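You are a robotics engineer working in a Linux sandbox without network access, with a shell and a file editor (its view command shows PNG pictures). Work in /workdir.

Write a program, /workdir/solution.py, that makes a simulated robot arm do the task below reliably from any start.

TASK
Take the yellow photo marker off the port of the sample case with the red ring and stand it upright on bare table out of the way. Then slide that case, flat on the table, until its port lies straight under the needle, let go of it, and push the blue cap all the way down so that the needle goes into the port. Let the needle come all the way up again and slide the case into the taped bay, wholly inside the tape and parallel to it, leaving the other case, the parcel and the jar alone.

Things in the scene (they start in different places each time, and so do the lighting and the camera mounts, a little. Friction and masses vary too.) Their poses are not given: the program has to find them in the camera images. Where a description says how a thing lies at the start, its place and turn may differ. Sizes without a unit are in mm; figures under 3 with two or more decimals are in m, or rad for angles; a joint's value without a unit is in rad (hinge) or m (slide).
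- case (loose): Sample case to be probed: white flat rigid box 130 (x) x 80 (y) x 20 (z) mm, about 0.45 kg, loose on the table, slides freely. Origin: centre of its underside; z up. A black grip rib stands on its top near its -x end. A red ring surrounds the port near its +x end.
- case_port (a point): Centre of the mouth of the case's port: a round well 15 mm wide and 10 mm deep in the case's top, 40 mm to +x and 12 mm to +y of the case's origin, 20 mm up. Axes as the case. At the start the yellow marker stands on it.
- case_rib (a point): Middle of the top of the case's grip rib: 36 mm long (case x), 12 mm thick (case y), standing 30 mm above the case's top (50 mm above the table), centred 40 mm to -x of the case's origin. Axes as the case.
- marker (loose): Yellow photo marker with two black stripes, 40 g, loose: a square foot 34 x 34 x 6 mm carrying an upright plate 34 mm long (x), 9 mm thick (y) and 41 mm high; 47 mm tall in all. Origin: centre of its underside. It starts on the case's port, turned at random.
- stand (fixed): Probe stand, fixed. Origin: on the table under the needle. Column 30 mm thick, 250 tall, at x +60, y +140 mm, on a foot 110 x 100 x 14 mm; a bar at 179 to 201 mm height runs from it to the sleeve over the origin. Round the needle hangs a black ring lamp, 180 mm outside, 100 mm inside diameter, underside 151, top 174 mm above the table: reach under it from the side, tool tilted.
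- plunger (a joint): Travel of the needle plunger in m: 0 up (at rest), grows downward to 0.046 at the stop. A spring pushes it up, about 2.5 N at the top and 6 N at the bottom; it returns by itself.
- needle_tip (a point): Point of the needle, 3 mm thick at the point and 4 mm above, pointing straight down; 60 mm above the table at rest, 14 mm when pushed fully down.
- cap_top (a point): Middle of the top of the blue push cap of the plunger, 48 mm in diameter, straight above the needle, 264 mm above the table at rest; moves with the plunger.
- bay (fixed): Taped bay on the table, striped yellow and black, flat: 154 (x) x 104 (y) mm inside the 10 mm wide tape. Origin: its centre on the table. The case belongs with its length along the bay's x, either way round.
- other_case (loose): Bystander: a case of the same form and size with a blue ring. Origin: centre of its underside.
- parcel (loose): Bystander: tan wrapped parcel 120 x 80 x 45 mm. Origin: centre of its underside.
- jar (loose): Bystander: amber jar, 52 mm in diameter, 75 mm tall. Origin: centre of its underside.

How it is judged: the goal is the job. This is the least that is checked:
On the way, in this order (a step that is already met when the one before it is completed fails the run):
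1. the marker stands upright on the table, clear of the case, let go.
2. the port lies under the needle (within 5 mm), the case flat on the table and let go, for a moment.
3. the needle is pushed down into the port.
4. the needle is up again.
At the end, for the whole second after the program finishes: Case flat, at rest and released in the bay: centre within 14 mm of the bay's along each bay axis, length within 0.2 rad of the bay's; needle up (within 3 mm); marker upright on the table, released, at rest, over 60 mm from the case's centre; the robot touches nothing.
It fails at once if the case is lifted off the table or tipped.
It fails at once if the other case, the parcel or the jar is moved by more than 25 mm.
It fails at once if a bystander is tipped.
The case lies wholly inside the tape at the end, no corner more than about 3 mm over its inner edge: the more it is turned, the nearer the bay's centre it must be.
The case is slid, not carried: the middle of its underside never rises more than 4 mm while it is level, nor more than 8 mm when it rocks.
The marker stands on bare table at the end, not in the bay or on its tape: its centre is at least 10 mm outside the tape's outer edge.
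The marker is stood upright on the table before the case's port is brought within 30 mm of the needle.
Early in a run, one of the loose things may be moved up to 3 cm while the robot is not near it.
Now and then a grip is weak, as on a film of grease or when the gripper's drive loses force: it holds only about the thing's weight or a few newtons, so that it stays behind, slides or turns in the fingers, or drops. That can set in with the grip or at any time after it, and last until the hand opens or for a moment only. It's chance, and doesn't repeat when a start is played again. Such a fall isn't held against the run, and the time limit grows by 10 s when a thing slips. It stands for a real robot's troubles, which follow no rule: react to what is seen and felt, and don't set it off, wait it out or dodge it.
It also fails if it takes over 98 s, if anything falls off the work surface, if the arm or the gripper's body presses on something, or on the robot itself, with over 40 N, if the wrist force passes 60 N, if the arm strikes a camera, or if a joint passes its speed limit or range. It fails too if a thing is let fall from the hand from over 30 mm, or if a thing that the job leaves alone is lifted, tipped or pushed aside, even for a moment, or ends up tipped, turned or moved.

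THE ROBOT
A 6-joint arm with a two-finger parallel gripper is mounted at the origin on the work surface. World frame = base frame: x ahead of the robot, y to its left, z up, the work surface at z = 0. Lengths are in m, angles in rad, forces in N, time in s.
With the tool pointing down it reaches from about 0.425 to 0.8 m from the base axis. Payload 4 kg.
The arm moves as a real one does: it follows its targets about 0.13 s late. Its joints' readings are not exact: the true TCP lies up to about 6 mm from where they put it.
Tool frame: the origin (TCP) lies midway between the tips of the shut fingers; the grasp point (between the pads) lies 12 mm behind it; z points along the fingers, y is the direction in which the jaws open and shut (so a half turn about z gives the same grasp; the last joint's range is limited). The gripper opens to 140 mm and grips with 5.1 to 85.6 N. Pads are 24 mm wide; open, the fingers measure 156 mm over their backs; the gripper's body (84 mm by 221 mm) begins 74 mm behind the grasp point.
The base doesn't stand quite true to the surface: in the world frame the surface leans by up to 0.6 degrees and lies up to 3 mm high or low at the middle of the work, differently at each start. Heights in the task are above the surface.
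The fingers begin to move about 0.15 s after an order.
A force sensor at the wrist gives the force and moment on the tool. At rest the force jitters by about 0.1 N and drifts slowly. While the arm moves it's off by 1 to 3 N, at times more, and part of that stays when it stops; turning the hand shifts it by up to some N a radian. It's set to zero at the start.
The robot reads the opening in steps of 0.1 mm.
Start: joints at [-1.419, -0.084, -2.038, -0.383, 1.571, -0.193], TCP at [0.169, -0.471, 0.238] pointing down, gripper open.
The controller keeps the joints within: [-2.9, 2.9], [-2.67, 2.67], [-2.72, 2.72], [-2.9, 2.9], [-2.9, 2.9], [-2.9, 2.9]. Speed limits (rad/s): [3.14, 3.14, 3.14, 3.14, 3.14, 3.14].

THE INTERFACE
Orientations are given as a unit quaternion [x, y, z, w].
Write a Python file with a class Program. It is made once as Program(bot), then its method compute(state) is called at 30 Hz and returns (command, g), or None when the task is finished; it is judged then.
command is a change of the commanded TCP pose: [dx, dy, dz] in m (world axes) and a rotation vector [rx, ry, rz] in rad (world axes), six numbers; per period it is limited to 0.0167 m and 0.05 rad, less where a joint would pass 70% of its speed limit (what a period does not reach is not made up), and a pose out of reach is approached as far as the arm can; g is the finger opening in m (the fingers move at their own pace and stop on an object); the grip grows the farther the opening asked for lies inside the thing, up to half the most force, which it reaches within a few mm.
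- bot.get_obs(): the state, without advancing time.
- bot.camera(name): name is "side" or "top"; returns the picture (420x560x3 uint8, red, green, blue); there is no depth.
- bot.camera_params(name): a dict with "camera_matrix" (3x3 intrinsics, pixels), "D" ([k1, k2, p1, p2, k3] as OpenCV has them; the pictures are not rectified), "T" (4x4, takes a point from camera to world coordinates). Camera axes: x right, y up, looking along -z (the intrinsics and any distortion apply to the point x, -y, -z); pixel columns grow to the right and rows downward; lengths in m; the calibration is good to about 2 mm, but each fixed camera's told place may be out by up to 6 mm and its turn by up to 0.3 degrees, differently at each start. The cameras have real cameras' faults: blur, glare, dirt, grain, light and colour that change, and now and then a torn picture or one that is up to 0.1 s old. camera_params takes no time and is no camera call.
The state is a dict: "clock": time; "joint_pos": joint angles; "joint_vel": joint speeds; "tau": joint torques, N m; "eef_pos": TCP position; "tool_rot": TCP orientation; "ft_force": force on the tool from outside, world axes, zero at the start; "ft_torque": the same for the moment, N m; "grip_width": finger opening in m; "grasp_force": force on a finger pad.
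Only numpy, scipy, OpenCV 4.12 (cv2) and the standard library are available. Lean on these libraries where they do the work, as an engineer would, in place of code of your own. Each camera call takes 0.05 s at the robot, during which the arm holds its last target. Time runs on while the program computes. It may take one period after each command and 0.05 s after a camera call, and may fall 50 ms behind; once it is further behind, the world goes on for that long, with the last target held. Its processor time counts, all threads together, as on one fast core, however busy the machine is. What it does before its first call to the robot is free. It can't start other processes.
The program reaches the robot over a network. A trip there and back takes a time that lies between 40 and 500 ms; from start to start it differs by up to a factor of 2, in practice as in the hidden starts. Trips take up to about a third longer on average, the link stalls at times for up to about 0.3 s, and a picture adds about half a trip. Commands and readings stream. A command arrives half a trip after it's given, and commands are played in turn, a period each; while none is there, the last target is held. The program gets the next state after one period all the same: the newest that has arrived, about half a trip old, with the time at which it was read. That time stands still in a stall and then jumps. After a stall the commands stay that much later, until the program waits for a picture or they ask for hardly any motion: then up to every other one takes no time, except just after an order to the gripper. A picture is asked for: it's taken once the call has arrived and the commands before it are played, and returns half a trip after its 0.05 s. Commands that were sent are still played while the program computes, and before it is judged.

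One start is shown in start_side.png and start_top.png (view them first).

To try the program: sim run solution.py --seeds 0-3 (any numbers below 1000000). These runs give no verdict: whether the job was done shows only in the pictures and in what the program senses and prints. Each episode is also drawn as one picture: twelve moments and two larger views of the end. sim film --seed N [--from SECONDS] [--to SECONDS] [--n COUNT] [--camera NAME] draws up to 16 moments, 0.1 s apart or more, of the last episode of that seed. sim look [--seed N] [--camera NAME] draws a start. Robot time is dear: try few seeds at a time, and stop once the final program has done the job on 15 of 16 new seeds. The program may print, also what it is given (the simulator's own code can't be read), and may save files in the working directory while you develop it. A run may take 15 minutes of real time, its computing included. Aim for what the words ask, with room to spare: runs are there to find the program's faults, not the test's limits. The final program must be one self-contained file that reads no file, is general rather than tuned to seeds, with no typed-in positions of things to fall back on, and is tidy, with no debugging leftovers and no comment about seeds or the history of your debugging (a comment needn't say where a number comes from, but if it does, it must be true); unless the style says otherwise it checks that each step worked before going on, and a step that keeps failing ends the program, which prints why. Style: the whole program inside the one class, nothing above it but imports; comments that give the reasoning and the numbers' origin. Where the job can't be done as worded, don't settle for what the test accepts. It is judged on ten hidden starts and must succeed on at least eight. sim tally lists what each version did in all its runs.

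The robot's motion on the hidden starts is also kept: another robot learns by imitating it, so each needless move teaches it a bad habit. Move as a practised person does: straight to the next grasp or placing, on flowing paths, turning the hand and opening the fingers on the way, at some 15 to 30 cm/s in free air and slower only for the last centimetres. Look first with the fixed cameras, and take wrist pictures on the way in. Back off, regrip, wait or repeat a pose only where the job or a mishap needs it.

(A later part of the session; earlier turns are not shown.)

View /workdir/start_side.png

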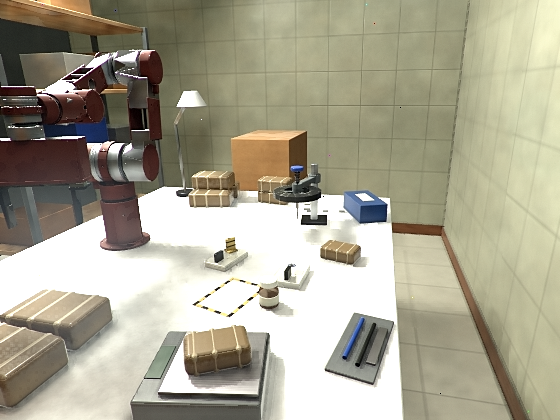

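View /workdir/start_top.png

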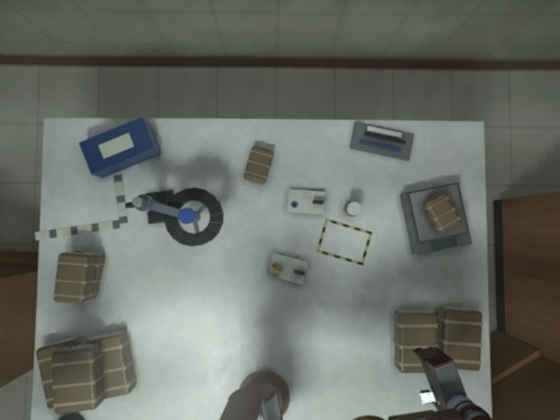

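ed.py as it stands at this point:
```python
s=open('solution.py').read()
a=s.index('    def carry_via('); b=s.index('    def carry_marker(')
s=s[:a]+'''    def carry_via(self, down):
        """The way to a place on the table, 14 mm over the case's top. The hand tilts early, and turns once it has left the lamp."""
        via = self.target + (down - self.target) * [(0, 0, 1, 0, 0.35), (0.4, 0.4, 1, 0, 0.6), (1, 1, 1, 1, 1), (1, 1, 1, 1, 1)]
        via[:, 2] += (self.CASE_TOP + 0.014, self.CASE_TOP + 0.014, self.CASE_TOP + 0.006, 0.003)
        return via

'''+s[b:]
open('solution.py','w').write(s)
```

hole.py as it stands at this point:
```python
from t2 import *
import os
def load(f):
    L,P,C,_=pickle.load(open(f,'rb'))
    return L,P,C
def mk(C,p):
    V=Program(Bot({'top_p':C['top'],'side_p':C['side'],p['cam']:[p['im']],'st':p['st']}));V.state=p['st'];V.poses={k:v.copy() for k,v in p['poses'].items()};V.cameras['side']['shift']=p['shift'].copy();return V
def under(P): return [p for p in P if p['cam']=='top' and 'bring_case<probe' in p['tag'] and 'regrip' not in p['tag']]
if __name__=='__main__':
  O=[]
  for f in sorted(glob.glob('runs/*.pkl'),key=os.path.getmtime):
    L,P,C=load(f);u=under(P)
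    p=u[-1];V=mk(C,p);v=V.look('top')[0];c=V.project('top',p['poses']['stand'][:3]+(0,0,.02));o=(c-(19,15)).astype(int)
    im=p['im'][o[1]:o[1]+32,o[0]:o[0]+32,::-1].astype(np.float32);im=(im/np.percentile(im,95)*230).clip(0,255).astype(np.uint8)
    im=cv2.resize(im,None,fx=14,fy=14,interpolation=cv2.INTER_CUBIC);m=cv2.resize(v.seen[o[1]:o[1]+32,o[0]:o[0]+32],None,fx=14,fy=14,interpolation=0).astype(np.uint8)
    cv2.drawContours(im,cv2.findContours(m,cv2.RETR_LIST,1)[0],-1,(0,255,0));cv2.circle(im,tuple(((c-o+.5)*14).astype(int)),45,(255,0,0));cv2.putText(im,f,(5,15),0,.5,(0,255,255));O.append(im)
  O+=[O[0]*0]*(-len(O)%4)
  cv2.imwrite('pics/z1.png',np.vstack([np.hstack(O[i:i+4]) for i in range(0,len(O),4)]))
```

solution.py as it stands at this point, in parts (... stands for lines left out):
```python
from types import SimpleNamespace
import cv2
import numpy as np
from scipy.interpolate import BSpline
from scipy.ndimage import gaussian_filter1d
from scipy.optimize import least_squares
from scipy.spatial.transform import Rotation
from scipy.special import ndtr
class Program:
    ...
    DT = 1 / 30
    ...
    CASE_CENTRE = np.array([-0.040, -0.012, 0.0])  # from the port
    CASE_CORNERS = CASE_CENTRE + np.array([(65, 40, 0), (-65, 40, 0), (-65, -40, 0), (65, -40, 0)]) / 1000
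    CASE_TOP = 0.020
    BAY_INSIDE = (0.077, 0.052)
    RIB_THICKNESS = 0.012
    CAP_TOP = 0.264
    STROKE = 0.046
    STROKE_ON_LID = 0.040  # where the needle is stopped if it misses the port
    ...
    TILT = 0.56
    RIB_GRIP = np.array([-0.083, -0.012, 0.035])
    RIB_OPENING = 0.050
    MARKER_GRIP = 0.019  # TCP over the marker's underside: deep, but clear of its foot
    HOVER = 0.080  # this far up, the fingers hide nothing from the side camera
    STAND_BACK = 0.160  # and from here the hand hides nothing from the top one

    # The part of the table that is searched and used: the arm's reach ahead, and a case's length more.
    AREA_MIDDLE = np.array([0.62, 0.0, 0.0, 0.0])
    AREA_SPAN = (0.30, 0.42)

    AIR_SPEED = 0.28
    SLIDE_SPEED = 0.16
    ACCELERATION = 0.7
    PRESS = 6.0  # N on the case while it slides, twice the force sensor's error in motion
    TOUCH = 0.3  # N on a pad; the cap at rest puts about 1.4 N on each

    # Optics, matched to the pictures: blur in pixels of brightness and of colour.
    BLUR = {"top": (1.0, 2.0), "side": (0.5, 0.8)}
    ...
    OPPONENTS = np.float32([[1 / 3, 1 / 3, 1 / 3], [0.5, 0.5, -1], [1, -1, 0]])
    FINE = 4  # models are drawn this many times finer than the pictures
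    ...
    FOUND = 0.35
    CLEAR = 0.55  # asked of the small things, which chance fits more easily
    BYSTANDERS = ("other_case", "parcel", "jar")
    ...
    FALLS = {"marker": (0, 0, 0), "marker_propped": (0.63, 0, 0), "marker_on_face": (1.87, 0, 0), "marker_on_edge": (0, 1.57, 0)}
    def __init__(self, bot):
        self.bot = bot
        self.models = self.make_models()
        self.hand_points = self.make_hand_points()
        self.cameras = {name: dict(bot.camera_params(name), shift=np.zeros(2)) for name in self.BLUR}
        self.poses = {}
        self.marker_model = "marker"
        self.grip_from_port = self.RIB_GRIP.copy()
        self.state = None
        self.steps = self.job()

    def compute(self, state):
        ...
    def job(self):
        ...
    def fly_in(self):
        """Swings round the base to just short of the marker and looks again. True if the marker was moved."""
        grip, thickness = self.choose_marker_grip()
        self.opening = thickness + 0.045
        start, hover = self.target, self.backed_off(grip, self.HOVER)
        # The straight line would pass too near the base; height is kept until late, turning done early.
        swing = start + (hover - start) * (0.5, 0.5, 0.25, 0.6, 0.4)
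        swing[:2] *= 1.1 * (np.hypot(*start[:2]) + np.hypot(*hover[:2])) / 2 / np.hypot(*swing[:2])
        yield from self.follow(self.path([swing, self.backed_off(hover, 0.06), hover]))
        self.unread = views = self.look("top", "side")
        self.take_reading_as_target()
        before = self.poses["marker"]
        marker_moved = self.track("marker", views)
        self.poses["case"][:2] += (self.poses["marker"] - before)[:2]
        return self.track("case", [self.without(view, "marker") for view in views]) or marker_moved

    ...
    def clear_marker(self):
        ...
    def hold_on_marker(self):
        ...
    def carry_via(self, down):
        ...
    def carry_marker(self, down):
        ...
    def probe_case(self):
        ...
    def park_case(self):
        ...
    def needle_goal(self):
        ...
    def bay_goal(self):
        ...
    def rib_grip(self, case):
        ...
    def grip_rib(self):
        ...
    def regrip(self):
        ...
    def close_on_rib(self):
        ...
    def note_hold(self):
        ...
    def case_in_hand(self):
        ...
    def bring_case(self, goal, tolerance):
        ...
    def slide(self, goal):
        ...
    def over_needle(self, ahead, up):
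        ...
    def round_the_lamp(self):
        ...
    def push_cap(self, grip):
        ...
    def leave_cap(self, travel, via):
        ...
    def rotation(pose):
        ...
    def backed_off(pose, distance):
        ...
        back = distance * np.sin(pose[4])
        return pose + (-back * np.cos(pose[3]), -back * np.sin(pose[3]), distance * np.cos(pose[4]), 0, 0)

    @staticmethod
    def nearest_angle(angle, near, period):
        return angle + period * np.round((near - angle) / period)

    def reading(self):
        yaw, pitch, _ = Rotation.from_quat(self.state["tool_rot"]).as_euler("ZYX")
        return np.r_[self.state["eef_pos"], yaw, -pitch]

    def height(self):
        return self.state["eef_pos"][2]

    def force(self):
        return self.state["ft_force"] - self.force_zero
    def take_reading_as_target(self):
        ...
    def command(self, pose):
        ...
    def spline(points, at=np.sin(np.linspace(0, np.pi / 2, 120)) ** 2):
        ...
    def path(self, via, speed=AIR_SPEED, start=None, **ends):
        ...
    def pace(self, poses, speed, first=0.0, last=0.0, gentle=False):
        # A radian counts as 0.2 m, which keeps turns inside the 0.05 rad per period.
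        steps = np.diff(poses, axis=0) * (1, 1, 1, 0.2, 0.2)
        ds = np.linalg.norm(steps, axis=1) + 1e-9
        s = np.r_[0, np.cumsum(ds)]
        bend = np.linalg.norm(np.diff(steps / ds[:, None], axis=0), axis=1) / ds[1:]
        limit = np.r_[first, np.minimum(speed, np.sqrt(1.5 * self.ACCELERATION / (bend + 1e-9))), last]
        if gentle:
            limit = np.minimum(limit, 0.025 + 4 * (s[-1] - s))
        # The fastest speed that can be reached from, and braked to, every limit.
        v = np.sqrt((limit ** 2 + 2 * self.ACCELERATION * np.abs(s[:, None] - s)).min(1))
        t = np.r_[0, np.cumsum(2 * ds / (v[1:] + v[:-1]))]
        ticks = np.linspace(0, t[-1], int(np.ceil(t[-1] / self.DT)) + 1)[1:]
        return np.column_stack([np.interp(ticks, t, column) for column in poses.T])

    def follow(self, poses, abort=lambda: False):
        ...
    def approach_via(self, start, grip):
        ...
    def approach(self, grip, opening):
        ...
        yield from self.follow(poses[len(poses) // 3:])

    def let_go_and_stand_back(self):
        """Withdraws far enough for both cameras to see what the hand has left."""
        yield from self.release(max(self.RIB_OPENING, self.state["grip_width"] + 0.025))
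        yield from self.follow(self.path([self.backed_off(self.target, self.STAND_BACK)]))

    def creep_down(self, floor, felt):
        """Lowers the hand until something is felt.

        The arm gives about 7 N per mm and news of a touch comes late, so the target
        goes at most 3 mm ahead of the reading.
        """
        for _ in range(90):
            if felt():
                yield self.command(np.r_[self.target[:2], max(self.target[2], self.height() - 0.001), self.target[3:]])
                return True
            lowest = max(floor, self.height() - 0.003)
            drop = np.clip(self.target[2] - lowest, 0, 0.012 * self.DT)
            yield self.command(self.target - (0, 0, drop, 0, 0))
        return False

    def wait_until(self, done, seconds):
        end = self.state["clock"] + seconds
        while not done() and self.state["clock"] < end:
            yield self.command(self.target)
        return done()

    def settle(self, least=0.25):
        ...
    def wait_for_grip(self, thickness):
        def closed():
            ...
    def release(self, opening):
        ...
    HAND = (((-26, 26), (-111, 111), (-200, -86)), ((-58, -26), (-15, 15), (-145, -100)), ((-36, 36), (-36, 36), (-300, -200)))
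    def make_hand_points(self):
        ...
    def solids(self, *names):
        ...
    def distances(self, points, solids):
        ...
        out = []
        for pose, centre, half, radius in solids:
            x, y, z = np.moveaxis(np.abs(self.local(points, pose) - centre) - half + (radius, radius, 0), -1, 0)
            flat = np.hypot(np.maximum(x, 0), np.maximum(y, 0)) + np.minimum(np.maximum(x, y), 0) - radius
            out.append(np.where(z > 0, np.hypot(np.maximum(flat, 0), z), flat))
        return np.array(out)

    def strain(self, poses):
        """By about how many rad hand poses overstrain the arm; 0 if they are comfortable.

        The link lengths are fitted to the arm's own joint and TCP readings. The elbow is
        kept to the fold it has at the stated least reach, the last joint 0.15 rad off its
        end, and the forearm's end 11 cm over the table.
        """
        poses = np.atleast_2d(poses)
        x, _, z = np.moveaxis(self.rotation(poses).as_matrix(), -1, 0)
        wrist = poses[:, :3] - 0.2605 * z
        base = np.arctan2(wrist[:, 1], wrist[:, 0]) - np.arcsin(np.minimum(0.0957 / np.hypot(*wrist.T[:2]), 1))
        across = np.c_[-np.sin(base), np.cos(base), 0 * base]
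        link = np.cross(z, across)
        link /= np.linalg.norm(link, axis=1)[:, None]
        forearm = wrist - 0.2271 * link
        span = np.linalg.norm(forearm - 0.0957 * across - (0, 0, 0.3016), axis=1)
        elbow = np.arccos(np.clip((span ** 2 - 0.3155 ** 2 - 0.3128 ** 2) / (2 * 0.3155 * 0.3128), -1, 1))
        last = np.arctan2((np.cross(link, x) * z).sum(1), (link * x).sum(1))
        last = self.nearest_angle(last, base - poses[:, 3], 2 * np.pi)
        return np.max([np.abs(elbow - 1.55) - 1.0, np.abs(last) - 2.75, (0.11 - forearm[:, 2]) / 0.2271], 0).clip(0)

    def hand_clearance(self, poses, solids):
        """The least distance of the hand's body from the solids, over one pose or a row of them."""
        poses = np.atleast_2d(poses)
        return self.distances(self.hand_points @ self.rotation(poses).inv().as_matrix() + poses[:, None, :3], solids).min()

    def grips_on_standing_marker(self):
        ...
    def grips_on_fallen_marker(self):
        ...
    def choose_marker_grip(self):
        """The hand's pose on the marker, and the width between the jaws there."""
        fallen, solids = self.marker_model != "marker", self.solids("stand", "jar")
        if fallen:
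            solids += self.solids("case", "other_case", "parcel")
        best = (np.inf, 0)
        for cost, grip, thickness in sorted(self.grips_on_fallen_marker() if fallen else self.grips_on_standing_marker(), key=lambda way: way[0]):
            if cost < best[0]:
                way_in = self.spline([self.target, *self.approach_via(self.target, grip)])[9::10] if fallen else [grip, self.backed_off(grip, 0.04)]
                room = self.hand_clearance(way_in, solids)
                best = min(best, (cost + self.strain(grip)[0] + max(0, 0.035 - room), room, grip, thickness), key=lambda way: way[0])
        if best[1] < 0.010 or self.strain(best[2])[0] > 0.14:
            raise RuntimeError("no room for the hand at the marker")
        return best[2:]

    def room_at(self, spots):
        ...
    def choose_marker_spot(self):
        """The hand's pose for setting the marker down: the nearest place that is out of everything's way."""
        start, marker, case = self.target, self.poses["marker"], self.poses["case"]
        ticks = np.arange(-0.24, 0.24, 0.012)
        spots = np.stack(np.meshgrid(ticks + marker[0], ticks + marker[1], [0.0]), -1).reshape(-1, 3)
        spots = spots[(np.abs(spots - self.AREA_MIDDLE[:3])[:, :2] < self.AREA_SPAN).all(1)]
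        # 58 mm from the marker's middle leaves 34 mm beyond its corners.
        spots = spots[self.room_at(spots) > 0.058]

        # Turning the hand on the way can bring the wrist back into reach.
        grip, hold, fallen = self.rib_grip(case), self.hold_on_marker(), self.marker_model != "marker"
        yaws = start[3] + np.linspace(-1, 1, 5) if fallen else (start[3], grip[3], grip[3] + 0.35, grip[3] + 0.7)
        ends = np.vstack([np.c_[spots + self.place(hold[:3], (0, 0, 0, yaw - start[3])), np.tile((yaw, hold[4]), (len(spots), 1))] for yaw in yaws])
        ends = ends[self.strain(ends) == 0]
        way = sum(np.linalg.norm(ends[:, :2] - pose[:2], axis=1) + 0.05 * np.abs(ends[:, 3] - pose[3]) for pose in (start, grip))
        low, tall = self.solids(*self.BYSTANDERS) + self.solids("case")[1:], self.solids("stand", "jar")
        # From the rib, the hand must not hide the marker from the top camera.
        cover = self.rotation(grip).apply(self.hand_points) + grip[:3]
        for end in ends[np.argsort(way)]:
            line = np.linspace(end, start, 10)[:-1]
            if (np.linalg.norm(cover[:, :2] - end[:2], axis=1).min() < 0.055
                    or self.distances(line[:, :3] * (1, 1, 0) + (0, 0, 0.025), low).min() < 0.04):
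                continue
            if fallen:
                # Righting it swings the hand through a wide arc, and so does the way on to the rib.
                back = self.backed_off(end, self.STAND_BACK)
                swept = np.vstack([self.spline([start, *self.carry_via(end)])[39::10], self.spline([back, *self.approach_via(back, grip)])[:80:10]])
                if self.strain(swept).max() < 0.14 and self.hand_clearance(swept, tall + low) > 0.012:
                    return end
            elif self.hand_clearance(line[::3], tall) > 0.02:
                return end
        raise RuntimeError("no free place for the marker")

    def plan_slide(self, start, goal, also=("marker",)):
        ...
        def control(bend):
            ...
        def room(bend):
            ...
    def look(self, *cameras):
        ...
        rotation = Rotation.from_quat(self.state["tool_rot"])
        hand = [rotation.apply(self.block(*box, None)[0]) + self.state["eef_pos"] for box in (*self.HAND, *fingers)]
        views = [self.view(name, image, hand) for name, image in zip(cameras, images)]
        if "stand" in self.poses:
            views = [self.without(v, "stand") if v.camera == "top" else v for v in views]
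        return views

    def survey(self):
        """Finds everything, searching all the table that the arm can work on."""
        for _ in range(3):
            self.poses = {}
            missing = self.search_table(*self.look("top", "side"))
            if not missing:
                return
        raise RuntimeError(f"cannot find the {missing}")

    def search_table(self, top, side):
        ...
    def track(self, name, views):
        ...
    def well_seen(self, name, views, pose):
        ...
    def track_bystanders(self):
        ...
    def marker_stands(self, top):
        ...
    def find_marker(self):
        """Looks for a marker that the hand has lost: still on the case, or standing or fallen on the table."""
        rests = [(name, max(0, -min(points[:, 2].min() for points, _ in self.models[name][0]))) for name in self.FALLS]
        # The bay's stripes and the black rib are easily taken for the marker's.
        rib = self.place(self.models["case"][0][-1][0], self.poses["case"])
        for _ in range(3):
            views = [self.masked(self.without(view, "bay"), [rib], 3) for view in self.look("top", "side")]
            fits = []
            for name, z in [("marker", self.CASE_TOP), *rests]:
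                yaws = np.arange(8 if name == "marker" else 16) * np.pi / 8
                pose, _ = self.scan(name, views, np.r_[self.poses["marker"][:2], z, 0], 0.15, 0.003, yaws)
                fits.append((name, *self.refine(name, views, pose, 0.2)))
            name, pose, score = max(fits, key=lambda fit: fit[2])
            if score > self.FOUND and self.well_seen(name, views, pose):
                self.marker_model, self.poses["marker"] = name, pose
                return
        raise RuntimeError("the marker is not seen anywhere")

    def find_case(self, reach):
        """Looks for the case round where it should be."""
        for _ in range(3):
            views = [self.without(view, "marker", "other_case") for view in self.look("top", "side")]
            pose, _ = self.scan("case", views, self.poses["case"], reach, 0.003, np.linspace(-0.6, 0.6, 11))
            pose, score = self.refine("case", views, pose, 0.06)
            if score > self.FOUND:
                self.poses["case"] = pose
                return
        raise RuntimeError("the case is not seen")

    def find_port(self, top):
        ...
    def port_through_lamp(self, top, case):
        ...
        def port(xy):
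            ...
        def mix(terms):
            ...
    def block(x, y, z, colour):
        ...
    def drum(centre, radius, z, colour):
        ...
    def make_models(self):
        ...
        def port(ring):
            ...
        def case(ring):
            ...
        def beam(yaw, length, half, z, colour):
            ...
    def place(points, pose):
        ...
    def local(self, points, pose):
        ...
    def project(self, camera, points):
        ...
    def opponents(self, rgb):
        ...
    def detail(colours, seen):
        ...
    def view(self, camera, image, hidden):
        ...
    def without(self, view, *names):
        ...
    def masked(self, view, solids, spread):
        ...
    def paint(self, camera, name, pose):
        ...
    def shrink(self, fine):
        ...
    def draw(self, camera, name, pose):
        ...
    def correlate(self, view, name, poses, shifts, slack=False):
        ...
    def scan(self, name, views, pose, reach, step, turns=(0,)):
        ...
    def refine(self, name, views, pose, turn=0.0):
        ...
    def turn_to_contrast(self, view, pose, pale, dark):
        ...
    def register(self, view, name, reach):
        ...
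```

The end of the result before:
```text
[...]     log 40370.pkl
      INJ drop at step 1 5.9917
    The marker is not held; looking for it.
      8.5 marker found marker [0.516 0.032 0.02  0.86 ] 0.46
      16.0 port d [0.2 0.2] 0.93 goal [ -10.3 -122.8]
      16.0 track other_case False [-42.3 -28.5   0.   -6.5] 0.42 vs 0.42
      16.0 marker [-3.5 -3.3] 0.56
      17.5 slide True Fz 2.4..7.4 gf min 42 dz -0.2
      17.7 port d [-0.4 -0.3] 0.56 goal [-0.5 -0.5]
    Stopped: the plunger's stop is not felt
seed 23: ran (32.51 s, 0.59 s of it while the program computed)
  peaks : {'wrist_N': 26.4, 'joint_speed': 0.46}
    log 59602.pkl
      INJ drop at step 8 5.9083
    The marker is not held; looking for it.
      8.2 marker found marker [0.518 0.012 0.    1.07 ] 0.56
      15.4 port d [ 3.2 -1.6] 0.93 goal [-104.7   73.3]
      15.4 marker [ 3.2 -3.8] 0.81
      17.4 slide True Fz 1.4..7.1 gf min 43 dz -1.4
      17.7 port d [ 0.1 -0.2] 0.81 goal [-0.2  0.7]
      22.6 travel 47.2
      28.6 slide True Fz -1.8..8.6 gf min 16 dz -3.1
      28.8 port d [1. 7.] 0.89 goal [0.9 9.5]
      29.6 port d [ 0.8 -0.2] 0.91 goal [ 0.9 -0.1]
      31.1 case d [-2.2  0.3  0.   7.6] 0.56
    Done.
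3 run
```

```bash
cd /workdir && cat pl.py; python3 pl.py 40370 18.5 25.4; cp pics/p.png pics/p1.png; python3 pl.py 18946 8 21; sim film --seed 21 --from 9 --to 21 --n 16 --camera side
```

View /workdir/pics/p1.png

```text
import sys,pickle,numpy as np
from plot import plot
L,P,C,_=pickle.load(open('runs/%s.pkl'%sys.argv[1],'rb'))
if len(sys.argv)>2: L=[l for l in L if float(sys.argv[2])<l['clock']<float(sys.argv[3])]
A=lambda k:np.array([l[k] for l in L]);t=A('clock')
v=np.r_[0,np.linalg.norm(np.diff(A('p')[:,:3],axis=0),axis=1)*30]
plot([('pos',A('eef_pos')),('speed',v),('read-cmd mm',np.clip((A('eef_pos')-A('p')[:,:3])*1e3,-5,5)),('F',A('ft_force')),('w',np.c_[A('grip_width'),A('g')].clip(0,.06)),('gf',A('grasp_force')),('q',A('joint_pos'))],t,'pics/p.png',h=160,tags=[x[:9] for x in A('tag')])
picture: /workdir/pics/part_1_21.png
```

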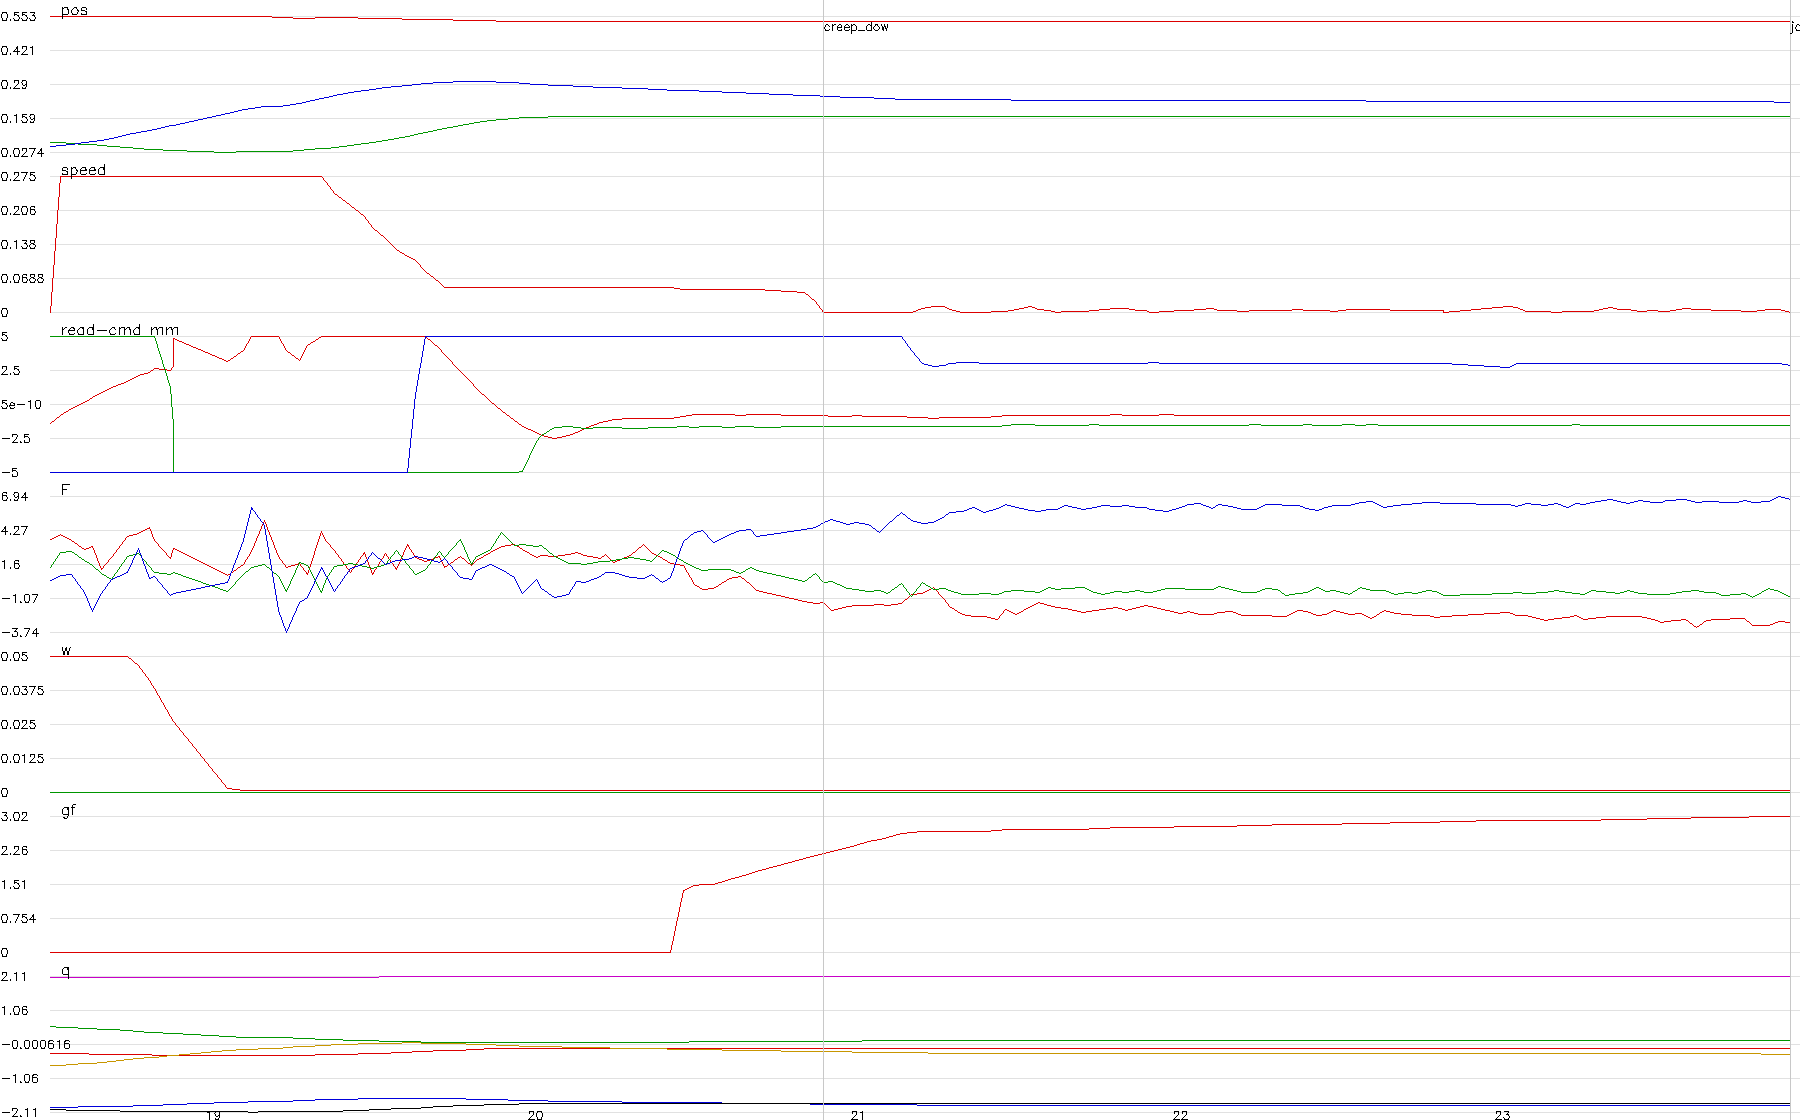

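```bash
cd /workdir && cat > jv.py <<'EOF'
import sys,pickle,numpy as np,itertools
np.set_printoptions(precision=2,suppress=True,linewidth=200)
for f in sys.argv[1:]:
    L,P,C,_=pickle.load(open('runs/%s.pkl'%f,'rb'));print(f)
    for tag,g in itertools.groupby(L,lambda l:l['tag']):
        g=list(g);v=np.abs([l['joint_vel'] for l in g]).max(0);l=g[-1]
        print('%5.1f %-22s'%(g[0]['clock'],tag),v,'q',l['joint_pos'],'p',l['p'].round(3),'err',(l['eef_pos']-l['p'][:3])*1e3)
EOF
python3 jv.py 40370 18946
```

View /workdir/pics/part_1_21.png

```text
40370
  0.0 fly_in                 [0.38 0.52 0.32 0.41 0.29 0.53] q [-0.52  0.16 -2.45 -1.09  2.13 -1.47] p [0.51 0.   0.11 1.   0.56] err [ -6.6  -23.48  22.5 ]
  3.8 approach               [0.24 0.92 0.12 0.94 0.11 0.28] q [-0.41  0.54 -2.4  -1.47  2.13 -1.38] p [0.53 0.04 0.04 1.   0.56] err [ -6.95 -12.15  21.85]
  5.1 clear_marker           [0.04 0.11 0.04 0.19 0.02 0.07] q [-0.41  0.55 -2.4  -1.48  2.12 -1.38] p [0.53 0.04 0.04 1.   0.56] err [ -6.61 -12.22  21.94]
  5.1 wait_for_grip          [0.09 0.42 0.11 0.33 0.03 0.11] q [-0.38  0.67 -2.36 -1.58  2.12 -1.34] p [0.53 0.04 0.04 1.   0.56] err [ 0.01 -0.02 -0.36]
  6.0 carry_marker           [0. 0. 0. 0. 0. 0.] q [-0.38  0.67 -2.36 -1.58  2.12 -1.34] p [0.5  0.03 0.06 1.12 0.56] err [ 33.68  11.73 -13.04]
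  6.4 release                [0.24 0.64 0.32 0.89 0.05 0.93] q [-0.43  0.48 -2.44 -1.38  2.13 -1.54] p [0.5  0.03 0.06 1.12 0.56] err [1.44 0.13 0.93]
  6.9 let_go_and_stand_back  [0.33 1.24 0.26 1.56 0.02 0.39] q [-0.55  0.02 -2.44 -0.82  2.13 -1.69] p [ 0.46 -0.05  0.19  1.12  0.56] err [ 13.43  30.77 -54.7 ]
  7.9 approach               [0.37 1.67 0.53 2.18 0.07 0.95] q [-0.4   0.68 -2.46 -1.75  2.1  -1.21] p [0.52 0.04 0.04 0.86 0.56] err [-3.74 -6.69  9.68]
 10.0 clear_marker           [0.07 0.3  0.12 0.23 0.02 0.09] q [-0.4   0.69 -2.45 -1.76  2.1  -1.21] p [0.52 0.04 0.04 0.86 0.56] err [-2.92 -5.85  8.02]
 10.0 wait_for_grip          [0.06 0.27 0.11 0.2  0.01 0.08] q [-0.38  0.73 -2.44 -1.79  2.1  -1.2 ] p [0.52 0.04 0.04 0.86 0.56] err [-0.56 -1.7   2.  ]
 10.7 carry_marker           [0.26 0.76 0.38 1.44 0.25 1.21] q [-0.49  0.27 -2.29 -0.61  2.   -2.33] p [0.43 0.   0.03 1.8  0.56] err [-0.09  0.19 11.49]
 12.3 creep_down             [0.02 0.14 0.09 0.08 0.08 0.23] q [-0.48  0.31 -2.28 -0.63  1.98 -2.37] p [0.43 0.   0.03 1.8  0.56] err [-0.53 -1.53  1.  ]
 13.1 release                [0.   0.04 0.01 0.05 0.05 0.  ] q [-0.48  0.31 -2.28 -0.63  1.98 -2.37] p [0.43 0.   0.03 1.8  0.56] err [-1.21 -1.44  1.11]
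 13.4 approach               [0.18 0.77 1.04 0.97 0.07 0.17] q [-0.47  0.57 -1.75 -0.36  1.99 -2.35] p [ 0.56 -0.05  0.04  1.8   0.56] err [-0.71 -8.59 12.71]
 15.1 close_on_rib           [0.05 0.09 0.12 0.24 0.02 0.05] q [-0.47  0.57 -1.75 -0.37  1.99 -2.35] p [ 0.56 -0.05  0.04  1.8   0.56] err [-0.81 -7.33 10.7 ]
 15.1 wait_for_grip          [0.04 0.08 0.1  0.22 0.06 0.05] q [-0.46  0.59 -1.77 -0.41  1.99 -2.34] p [ 0.56 -0.05  0.04  1.8   0.56] err [-0.83 -1.72  2.01]
 15.7 settle                 [0.02 0.01 0.01 0.04 0.18 0.16] q [-0.46  0.59 -1.77 -0.41  1.99 -2.34] p [ 0.56 -0.05  0.04  1.8   0.56] err [-0.72 -1.77  2.07]
 15.8 slide                  [0.24 0.07 0.29 0.42 0.13 0.41] q [-0.3   0.56 -1.96 -0.69  2.07 -2.07] p [0.56 0.07 0.04 1.68 0.56] err [ -0.81 -15.75   2.03]
 17.2 settle                 [0.09 0.01 0.08 0.16 0.04 0.16] q [-0.28  0.56 -1.97 -0.73  2.08 -2.03] p [0.56 0.07 0.04 1.68 0.56] err [-0.73 -2.04  1.99]
 17.5 release                [0.02 0.01 0.03 0.02 0.05 0.03] q [-0.28  0.56 -1.98 -0.73  2.08 -2.03] p [0.56 0.07 0.04 1.68 0.56] err [-1.36 -0.95  1.4 ]
 18.1 push_cap               [0.44 0.61 0.4  0.95 0.09 0.48] q [-0.13  0.08 -1.87 -0.23  2.11 -1.85] p [0.53 0.17 0.23 1.68 0.56] err [-0.88 -1.68 17.81]
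 20.9 creep_down             [0.   0.06 0.1  0.16 0.   0.  ] q [-0.13  0.12 -1.92 -0.31  2.11 -1.85] p [0.53 0.17 0.22 1.68 0.56] err [-0.83 -1.57  3.  ]
 23.9 job                    [0.   0.01 0.01 0.01 0.   0.  ] q [-0.13  0.12 -1.92 -0.31  2.11 -1.85] p [0.53 0.17 0.22 1.68 0.56] err [-0.87 -1.57  2.8 ]
18946
  0.0 fly_in                 [0.37 0.39 0.3  0.3  0.26 0.69] q [-0.56  0.16 -2.09 -0.49  2.07 -1.97] p [ 0.53 -0.01  0.11  1.48  0.56] err [ -8.39 -46.18  33.3 ]
  3.9 approach               [0.34 0.49 0.24 0.81 0.11 0.36] q [-0.4   0.45 -2.15 -0.84  2.1  -1.93] p [0.53 0.03 0.04 1.48 0.56] err [-0.89 -5.92  9.3 ]
  5.4 clear_marker           [0.06 0.19 0.03 0.27 0.01 0.08] q [-0.4   0.45 -2.16 -0.85  2.1  -1.93] p [0.53 0.03 0.04 1.48 0.56] err [-0.72 -4.72  7.41]
  5.4 wait_for_grip          [0.06 0.17 0.03 0.24 0.01 0.07] q [-0.39  0.48 -2.16 -0.89  2.1  -1.92] p [0.53 0.03 0.04 1.48 0.56] err [ 0.01  0.3  -0.19]
  6.0 carry_marker           [0.04 0.37 0.21 0.18 0.02 0.06] q [-0.39  0.45 -2.17 -0.87  2.1  -1.92] p [0.48 0.03 0.06 1.48 0.56] err [43.92  1.48 -6.04]
  6.5 release                [0.15 0.45 0.64 0.11 0.05 0.17] q [-0.43  0.33 -2.32 -0.88  2.1  -1.96] p [0.48 0.03 0.06 1.48 0.56] err [ 0.41  1.44 -0.  ]
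  6.8 let_go_and_stand_back  [0.27 0.68 0.5  1.19 0.1  0.3 ] q [-0.55  0.02 -2.15 -0.33  2.07 -2.1 ] p [ 0.47 -0.06  0.19  1.48  0.56] err [  0.95  22.17 -35.14]
  7.8 approach               [0.46 1.29 1.03 1.84 0.49 1.64] q [-0.28  0.55 -2.59 -1.81  1.77 -0.67] p [0.48 0.02 0.03 0.4  0.3 ] err [-4.79 -4.75 32.71]
 10.3 clear_marker           [0.08 0.58 0.16 0.42 0.07 0.19] q [-0.28  0.56 -2.59 -1.82  1.77 -0.67] p [0.48 0.02 0.03 0.4  0.3 ] err [-4.38 -4.54 31.24]
 10.3 wait_for_grip          [0.08 0.63 0.19 0.41 0.09 0.17] q [-0.26  0.72 -2.53 -1.93  1.75 -0.64] p [0.48 0.02 0.03 0.4  0.3 ] err [ 0.08  0.54 -0.18]
 11.5 release                [0.01 0.   0.   0.01 0.01 0.  ] q [-0.26  0.73 -2.53 -1.93  1.75 -0.64] p [0.48 0.02 0.03 0.4  0.3 ] err [-0.22  0.41 -0.49]
 11.9 let_go_and_stand_back  [0.14 1.89 0.36 1.74 0.03 0.14] q [-0.32 -0.07 -2.68 -1.26  1.77 -0.7 ] p [0.43 0.   0.18 0.4  0.3 ] err [  9.2    5.26 -34.52]
 12.9 approach               [0.1  2.08 0.39 2.2  0.09 0.54] q [-0.3   1.04 -2.58 -2.52  1.75 -0.34] p [0.44 0.01 0.01 0.02 0.55] err [24.28 -3.42 38.33]
 14.9 creep_down             [0.04 0.39 0.23 0.24 0.03 0.11] q [-0.29  1.1  -2.55 -2.54  1.74 -0.33] p [0.44 0.01 0.01 0.02 0.55] err [27.97 -2.29 29.09]
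 18.0 clear_marker           [0. 0. 0. 0. 0. 0.] q [-0.29  1.1  -2.55 -2.54  1.74 -0.33] p [0.44 0.01 0.02 0.02 0.55] err [27.96 -2.29 26.1 ]
 18.1 wait_for_grip          [0. 0. 0. 0. 0. 0.] q [-0.29  1.08 -2.56 -2.53  1.74 -0.33] p [0.44 0.01 0.02 0.02 0.55] err [28.03 -2.29 29.19]
 19.4 release                [0. 0. 0. 0. 0. 0.] q [-0.29  1.08 -2.56 -2.53  1.74 -0.33] p [0.44 0.01 0.02 0.02 0.55] err [28.02 -2.29 29.2 ]
 19.8 let_go_and_stand_back  [0.13 0.93 0.65 0.87 0.09 0.12] q [-0.27  0.64 -2.72 -2.28  1.73 -0.31] p [0.36 0.01 0.15 0.02 0.55] err [102.79   4.05 -28.72]
 20.8 job                    [0.08 0.77 0.   0.73 0.05 0.07] q [-0.27  0.62 -2.72 -2.25  1.72 -0.31] p [0.36 0.01 0.15 0.02 0.55] err [104.13   4.39 -25.14]
```

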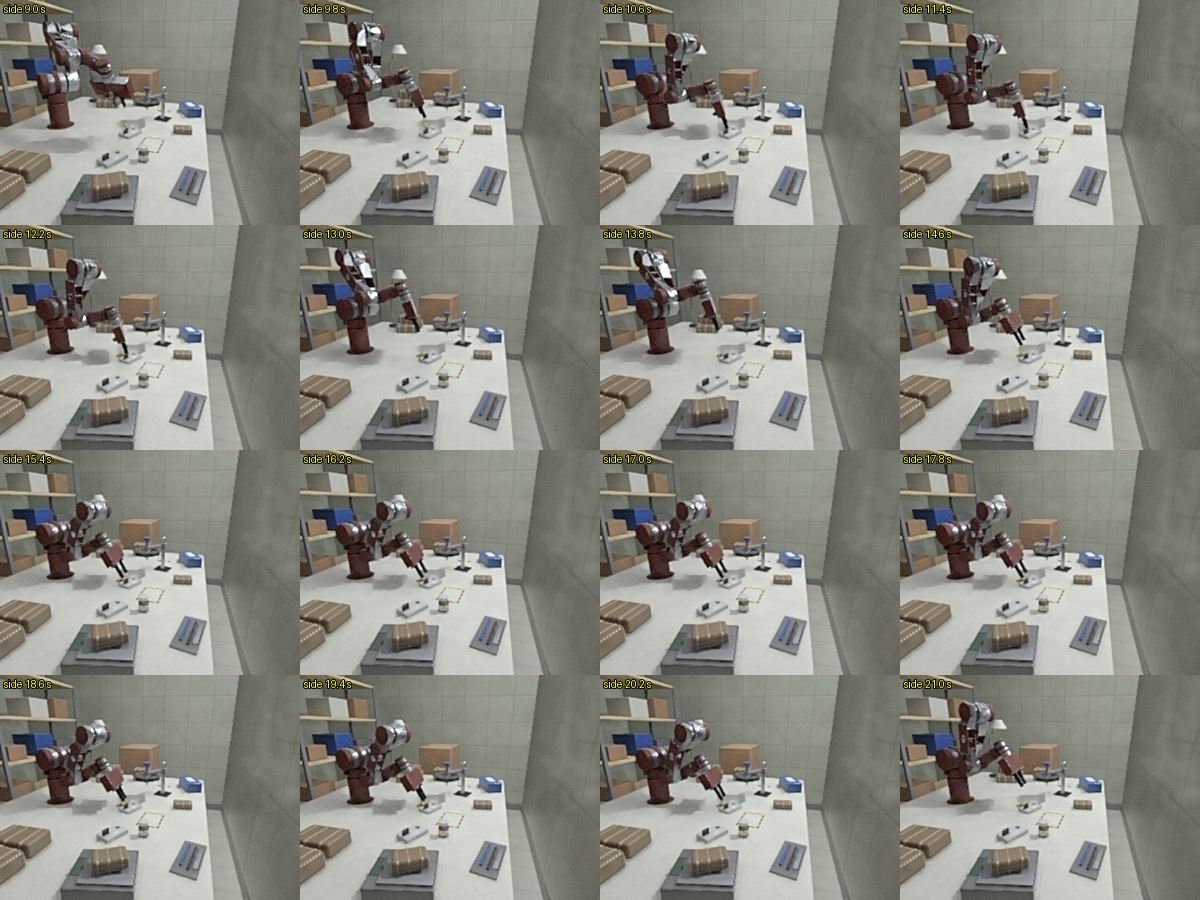

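```bash
cd /workdir && python3 - <<'EOF'
import pickle,numpy as np
np.set_printoptions(precision=4,suppress=True)
L,P,C,_=pickle.load(open('runs/18946.pkl','rb'))
for l in L:
    if 9.9<l['clock']<11.8: print('%.2f'%l['clock'],l['eef_pos'],'%.4f %.1f'%(l['grip_width'],l['grasp_force']),l['ft_force'].round(1),l['g'])
EOF
python3 fm3.py 18946; sim film --seed 21 --from 10.2 --to 11.8 --n 9 --camera side
```

View /workdir/pics/z1.png

```text
10.10 [0.4673 0.0165 0.0654] 0.0790 0.0 [-0.9  1.1 -1.3] 0.079
10.13 [0.4678 0.0167 0.0652] 0.0790 0.0 [-1.4  0.3 -0.6] 0.079
10.18 [0.4683 0.0165 0.0659] 0.0790 0.0 [-1.4 -0.2  0.2] 0.079
10.21 [0.4689 0.0163 0.0666] 0.0790 0.0 [-1.7 -0.9  0.8] 0.079
10.24 [0.47   0.0165 0.0669] 0.0790 0.0 [-2.1 -0.9  3.3] 0.079
10.28 [0.4713 0.017  0.0653] 0.0790 0.0 [-1.4  0.8  2.5] 0.079
10.29 [0.4717 0.0172 0.0638] 0.0790 0.0 [-1.3  1.1  2.2] 0.033600000000000005
10.32 [0.4722 0.0177 0.0601] 0.0790 0.0 [-1.   0.1  1.3] 0.033600000000000005
10.37 [0.4728 0.0184 0.0552] 0.0790 0.0 [-0.8  1.4  0.3] 0.033600000000000005
10.38 [0.4729 0.0186 0.0542] 0.0790 0.0 [-1.2  1.1  0.3] 0.033600000000000005
10.43 [0.4738 0.0195 0.0483] 0.0790 0.0 [-1.1  1.3 -0.4] 0.033600000000000005
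10.44 [0.4739 0.0196 0.0476] 0.0790 0.0 [-0.9  0.6 -0.4] 0.033600000000000005
10.47 [0.4745 0.02   0.045 ] 0.0790 0.0 [-1.4  0.4 -0.4] 0.033600000000000005
10.53 [0.4754 0.0204 0.0418] 0.0790 0.0 [-1.5 -0.1 -1. ] 0.033600000000000005
10.57 [0.4761 0.0208 0.0392] 0.0790 0.0 [-0.8  1.1 -0.7] 0.033600000000000005
10.57 [0.4761 0.0208 0.0392] 0.0790 0.0 [-0.8  1.1 -0.7] 0.033600000000000005
10.57 [0.4761 0.0208 0.0392] 0.0790 0.0 [-0.8  1.1 -0.7] 0.033600000000000005
10.65 [0.4767 0.0212 0.0361] 0.0790 0.0 [-0.8  0.7  0.5] 0.033600000000000005
10.70 [0.4768 0.0215 0.0343] 0.0790 0.0 [-1.1  0.4  0.2] 0.033600000000000005
10.73 [0.4767 0.0217 0.0335] 0.0790 0.0 [-1.2  0.6 -0.1] 0.033600000000000005
10.78 [0.4766 0.0218 0.0329] 0.0790 0.0 [-1.1  0.6 -0. ] 0.033600000000000005
10.80 [0.4765 0.0219 0.0328] 0.0786 0.0 [-1.4  0.6  0.2] 0.033600000000000005
10.82 [0.4765 0.022  0.0328] 0.0765 0.0 [-1.3  0.5  0.1] 0.033600000000000005
10.87 [0.4766 0.022  0.0328] 0.0699 0.0 [-1.2  0.8 -0.1] 0.033600000000000005
10.89 [0.4766 0.022  0.0329] 0.0652 0.0 [-1.1  0.7  0. ] 0.033600000000000005
10.93 [0.4766 0.0222 0.0329] 0.0566 0.8 [-2.9  1.4  1.4] 0.033600000000000005
10.97 [0.4764 0.0224 0.0327] 0.0477 2.9 [-4.   1.1  1.7] 0.033600000000000005
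11.00 [0.4765 0.0225 0.0329] 0.0440 37.2 [-2.9  1.6  0.9] 0.033600000000000005
11.03 [0.4767 0.0223 0.0329] 0.0438 37.1 [-1.9  1.2  1. ] 0.033600000000000005
11.07 [0.4765 0.0222 0.0327] 0.0437 37.1 [-2.1  0.8  0.8] 0.033600000000000005
11.09 [0.4765 0.0222 0.0327] 0.0437 37.2 [-1.9  0.8  1.1] 0.033600000000000005
11.13 [0.4765 0.0222 0.0327] 0.0437 37.2 [-2.3  0.7  1.3] 0.033600000000000005
11.18 [0.4765 0.0222 0.0327] 0.0437 37.3 [-2.2  0.9  1.3] 0.033600000000000005
11.21 [0.4765 0.0222 0.0327] 0.0437 37.3 [-2.3  0.9  1.6] 0.033600000000000005
11.24 [0.4765 0.0222 0.0327] 0.0437 37.3 [-2.3  0.9  1.9] 0.033600000000000005
11.28 [0.4764 0.0222 0.0326] 0.0437 37.3 [-2.3  0.8  1.6] 0.033600000000000005
11.28 [0.4765 0.0222 0.0326] 0.0437 37.3 [-2.2  0.7  1.7] 0.033600000000000005
11.34 [0.4763 0.0223 0.0325] 0.0437 37.3 [-2.2  1.   1.6] 0.033600000000000005
11.37 [0.4763 0.0223 0.0325] 0.0437 37.3 [-1.9  0.9  1.6] 0.033600000000000005
11.40 [0.4763 0.0223 0.0325] 0.0437 37.3 [-2.   1.   1.8] 0.033600000000000005
11.44 [0.4762 0.0223 0.0324] 0.0437 37.3 [-1.9  0.8  1.3] 0.033600000000000005
11.47 [0.4762 0.0223 0.0324] 0.0437 37.3 [-2.2  0.9  1.5] 0.033600000000000005
11.51 [0.4761 0.0223 0.0324] 0.0437 37.3 [-2.   0.9  1.5] 0.033600000000000005
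11.54 [0.4761 0.0223 0.0323] 0.0437 37.3 [-1.7  1.   1.4] 0.06868099999999999
11.57 [0.4761 0.0223 0.0323] 0.0437 37.3 [-2.   1.   1.7] 0.06868099999999999
11.60 [0.4761 0.0223 0.0323] 0.0437 37.3 [-2.   1.1  1.8] 0.06868099999999999
11.63 [0.4761 0.0223 0.0323] 0.0437 37.3 [-1.9  0.7  1.7] 0.06868099999999999
11.65 [0.4761 0.0223 0.0323] 0.0437 37.3 [-2.   1.   1.4] 0.06868099999999999
11.71 [0.476  0.0223 0.0323] 0.0437 37.3 [-2.   0.8  1.4] 0.06868099999999999
11.74 [0.476  0.0223 0.0323] 0.0437 37.3 [-1.8  1.   1.7] 0.06868099999999999
11.76 [0.476  0.0223 0.0322] 0.0437 37.3 [-1.9  1.   1.4] 0.06868099999999999
11.79 [0.476  0.0223 0.0323] 0.0437 37.3 [-1.9  0.9  1.5] 0.06868099999999999
18946 none [' 0.49(0.77 0.20) y2.1', '_propped 0.52(0.76 0.28) y5.0', '_on_face 0.44(0.68 0.18) y6.0', '_on_edge 0.43(0.64 0.23) y2.2']
18946 rib [' 0.57(0.76 0.38) y2.3', '_propped 0.59(0.75 0.44) y5.1', '_on_face 0.48(0.68 0.28) y6.0', '_on_edge 0.50(0.64 0.34) y2.2']
18946 case-side [' 0.57(0.77 0.40) y2.2', '_propped 0.59(0.75 0.45) y5.1', '_on_face 0.47(0.72 0.24) y1.7', '_on_edge 0.49(0.68 0.29) y2.4']
18946 case [' 0.58(0.73 0.44) y2.1', '_propped 0.58(0.71 0.45) y5.1', '_on_face 0.50(0.74 0.23) y1.6', '_on_edge 0.48(0.72 0.24) y0.3']
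picture: /workdir/pics/part_2_21.png
```

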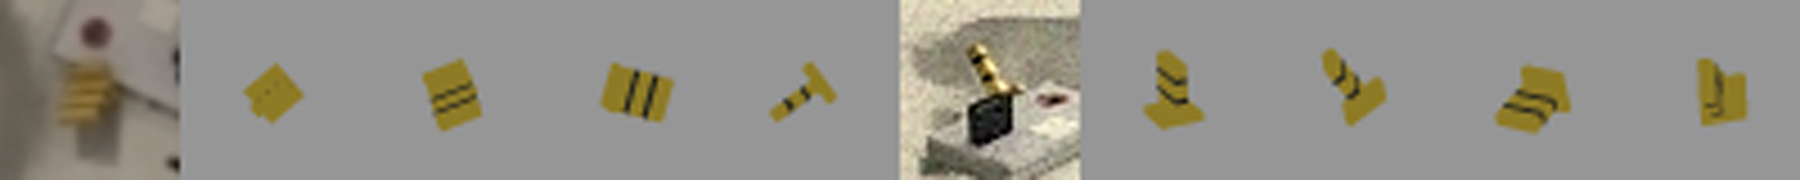

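```bash
cd /workdir && cat > ed.py <<'EOF'
s=open('solution.py').read()
def rep(a,b,n=1):
    global s
    assert s.count(a)==n,(s.count(a),a)
    s=s.replace(a,b)
a=s.index('    def strain('); b=s.index('    def hand_clearance(')
s=s[:a]+'''    def strain(self, poses):
        """By about how many rad hand poses overstrain the arm: 0 is comfortable, 0.15 is at a joint's stop.

        The elbow is kept to the fold it has at the stated least reach, and the forearm's end 11 cm over the table.
        """
        _, shoulder, elbow, pitch, _, last = self.joints(poses).T
        height = self.LINKS[:3] @ np.cos([0 * shoulder, shoulder, shoulder - elbow])
        return np.max([np.abs(elbow + 1.55) - 1.0, np.abs(pitch) - 2.75, np.abs(last) - 2.75, (0.11 - height) / self.LINKS[3]], 0).clip(0)

'''+s[b:]
rep('''    def reading(self):
        yaw, pitch, _ = Rotation.from_quat(self.state["tool_rot"]).as_euler("ZYX")
        return np.r_[self.state["eef_pos"], yaw, -pitch]
''','''    def joints(self, poses):
        """The joint angles for one hand pose or a row of them."""
        poses = np.atleast_2d(poses)
        column, upper, fore, link, tool, aside = self.LINKS
        x, _, z = np.moveaxis(self.rotation(poses).as_matrix(), -1, 0)
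        wrist = poses[:, :3] - tool * z
        base = np.arctan2(wrist[:, 1], wrist[:, 0]) - np.arcsin(np.minimum(aside / np.hypot(*wrist.T[:2]), 1))
        outward, across = np.c_[np.cos(base), np.sin(base), 0 * base], np.c_[-np.sin(base), np.cos(base), 0 * base]
        axis = np.cross(z, across)
        axis /= np.linalg.norm(axis, axis=1)[:, None]
        ahead, up = ((wrist - link * axis) * outward).sum(1), (wrist - link * axis)[:, 2] - column
        fold = np.arccos(np.clip((ahead ** 2 + up ** 2 - upper ** 2 - fore ** 2) / (2 * upper * fore), -1, 1))
        shoulder = np.arctan2(ahead, up) - np.arctan2(fore * np.sin(fold), upper + fore * np.cos(fold))
        pitch = np.arctan2((axis * outward).sum(1), axis[:, 2]) - shoulder - fold
        last = np.arctan2((np.cross(axis, x) * z).sum(1), (axis * x).sum(1))
        return np.c_[base, shoulder, -fold, pitch, np.arccos(-(across * z).sum(1)), self.nearest_angle(last, base - poses[:, 3], 2 * np.pi)]

    def reading(self):
        yaw, pitch, _ = Rotation.from_quat(self.state["tool_rot"]).as_euler("ZYX")
        return np.r_[self.state["eef_pos"], self.nearest_angle(yaw, self.target[3], 2 * np.pi), -pitch]
''')
rep('''    AIR_SPEED = 0.28
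''','''    # Fitted to the arm's own joint and TCP readings: column, upper arm, forearm, wrist link, tool, sideways offset.
    LINKS = np.array([0.3016, 0.3155, 0.3128, 0.2271, 0.2605, 0.0957])
    JOINT_SPEED = 1.8  # the controller drops what would take more than 2.2 rad/s

    AIR_SPEED = 0.28
''')
a=s.index('    def path('); b=s.index('        if gentle:')
s=s[:a]+'''    def route(self, start, via):
        """A spline that rounds off the via poses, bent outwards where the elbow would fold up to its stop."""
        poses = self.spline([start, *via])
        for _ in range(20):
            excess = (-self.joints(poses)[:, 2:3] - 2.69).clip(0)
            if excess.max() < 0.002:
                break
            poses[:, :2] *= 1 + excess
        return poses

    def path(self, via, speed=AIR_SPEED, start=None, **ends):
        """One pose per period from the target to the last via pose."""
        return self.pace(self.route(self.target if start is None else start, via), speed, **ends)

    def pace(self, poses, speed, first=0.0, last=0.0, gentle=False):
        # A radian counts as 0.2 m, which keeps turns inside the 0.05 rad per period.
        steps = np.diff(poses, axis=0) * (1, 1, 1, 0.2, 0.2)
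        ds = np.linalg.norm(steps, axis=1) + 1e-9
        s = np.r_[0, np.cumsum(ds)]
        bend = np.linalg.norm(np.diff(steps / ds[:, None], axis=0), axis=1) / ds[1:]
        gearing = np.abs(np.diff(self.joints(poses), axis=0)).max(1) / ds
        cruise = np.minimum(np.sqrt(1.5 * self.ACCELERATION / (bend + 1e-9)), self.JOINT_SPEED / (gearing[1:] + 1e-9))
        limit = np.r_[first, np.minimum(speed, cruise), last]
'''+s[b:]
rep("self.spline([self.target, *self.approach_via(self.target, grip)])[9::10]","self.route(self.target, self.approach_via(self.target, grip))[9::10]")
rep("np.vstack([self.spline([start, *self.carry_via(end)])[39::10], self.spline([back, *self.approach_via(back, grip)])[:80:10]])","np.vstack([self.route(start, self.carry_via(end))[39::10], self.route(back, self.approach_via(back, grip))[:80:10]])")
rep("if self.strain(swept).max() < 0.14 and","if self.strain(swept).max() < 0.145 and")
a=s.index('    def creep_down('); b=s.index('    def wait_until(')
s=s[:a]+'''    def creep_down(self, floor, felt):
        """Lowers the hand until something is felt.

        The arm gives about 7 N per mm and news of a touch comes up to a second late, so the
        target goes no more than 3 mm ahead of the reading, or else at 3 mm/s.
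        """
        while not felt() and self.target[2] > floor:
            drop = np.clip(self.target[2] - self.height() + 0.003, 0.003 * self.DT, 0.012 * self.DT)
            yield self.command(self.target - (0, 0, drop, 0, 0))
        if not (yield from self.wait_until(felt, 0.7)):
            return False
        yield self.command(np.r_[self.target[:2], max(self.target[2], self.height() - 0.001), self.target[3:]])
        return True

'''+s[b:]
rep('''        self.unread = views = self.look("top", "side")
        self.take_reading_as_target()
''','''        self.unread = views = self.look_at_rest()
''')
rep('''    def survey(self):
''','''    def look_at_rest(self):
        """Both views with the hand in free air, where it comes to rest meanwhile."""
        views = self.look("top", "side")
        self.take_reading_as_target()
        return views

    def survey(self):
''')
rep('''[rib], 3) for view in self.look("top", "side")]''','''[rib], 3) for view in self.look_at_rest()]''')
rep('''"other_case") for view in self.look("top", "side")]''','''"other_case") for view in self.look_at_rest()]''')
rep('''        self.state = None
''','''        self.state = None
        self.target = np.zeros(5)
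''')
open('solution.py','w').write(s)
EOF
python3 ed.py;python3 t10.py | grep -e DIFF -e Counter
python3 - <<'EOF'
from hole import *
np.set_printoptions(precision=3)
L,P,C=load('runs/18946.pkl');V=mk(C,P[0]);E=[]
for l in L:
    V.state=l;V.target=l['p'];E.append(V.joints(V.reading())[0]-l['joint_pos'])
print(np.abs(E).max(0))
EOF
```

```text
Counter({('marker_propped', 'ok'): 29, ('marker_on_edge', 'ok'): 28, ('marker_on_face', 'ok'): 24, ('marker_on_face', 'no room for the hand at the marker'): 12, ('marker_propped', 'no room for the hand at the marker'): 7, ('marker_on_edge', 'no room for the hand at the marker'): 6, ('marker_on_edge', 'no free place for the marker'): 2}) [0.04 0.44 0.01 0.53]
[0.011 0.009 0.012 0.016 0.019 0.011]
```

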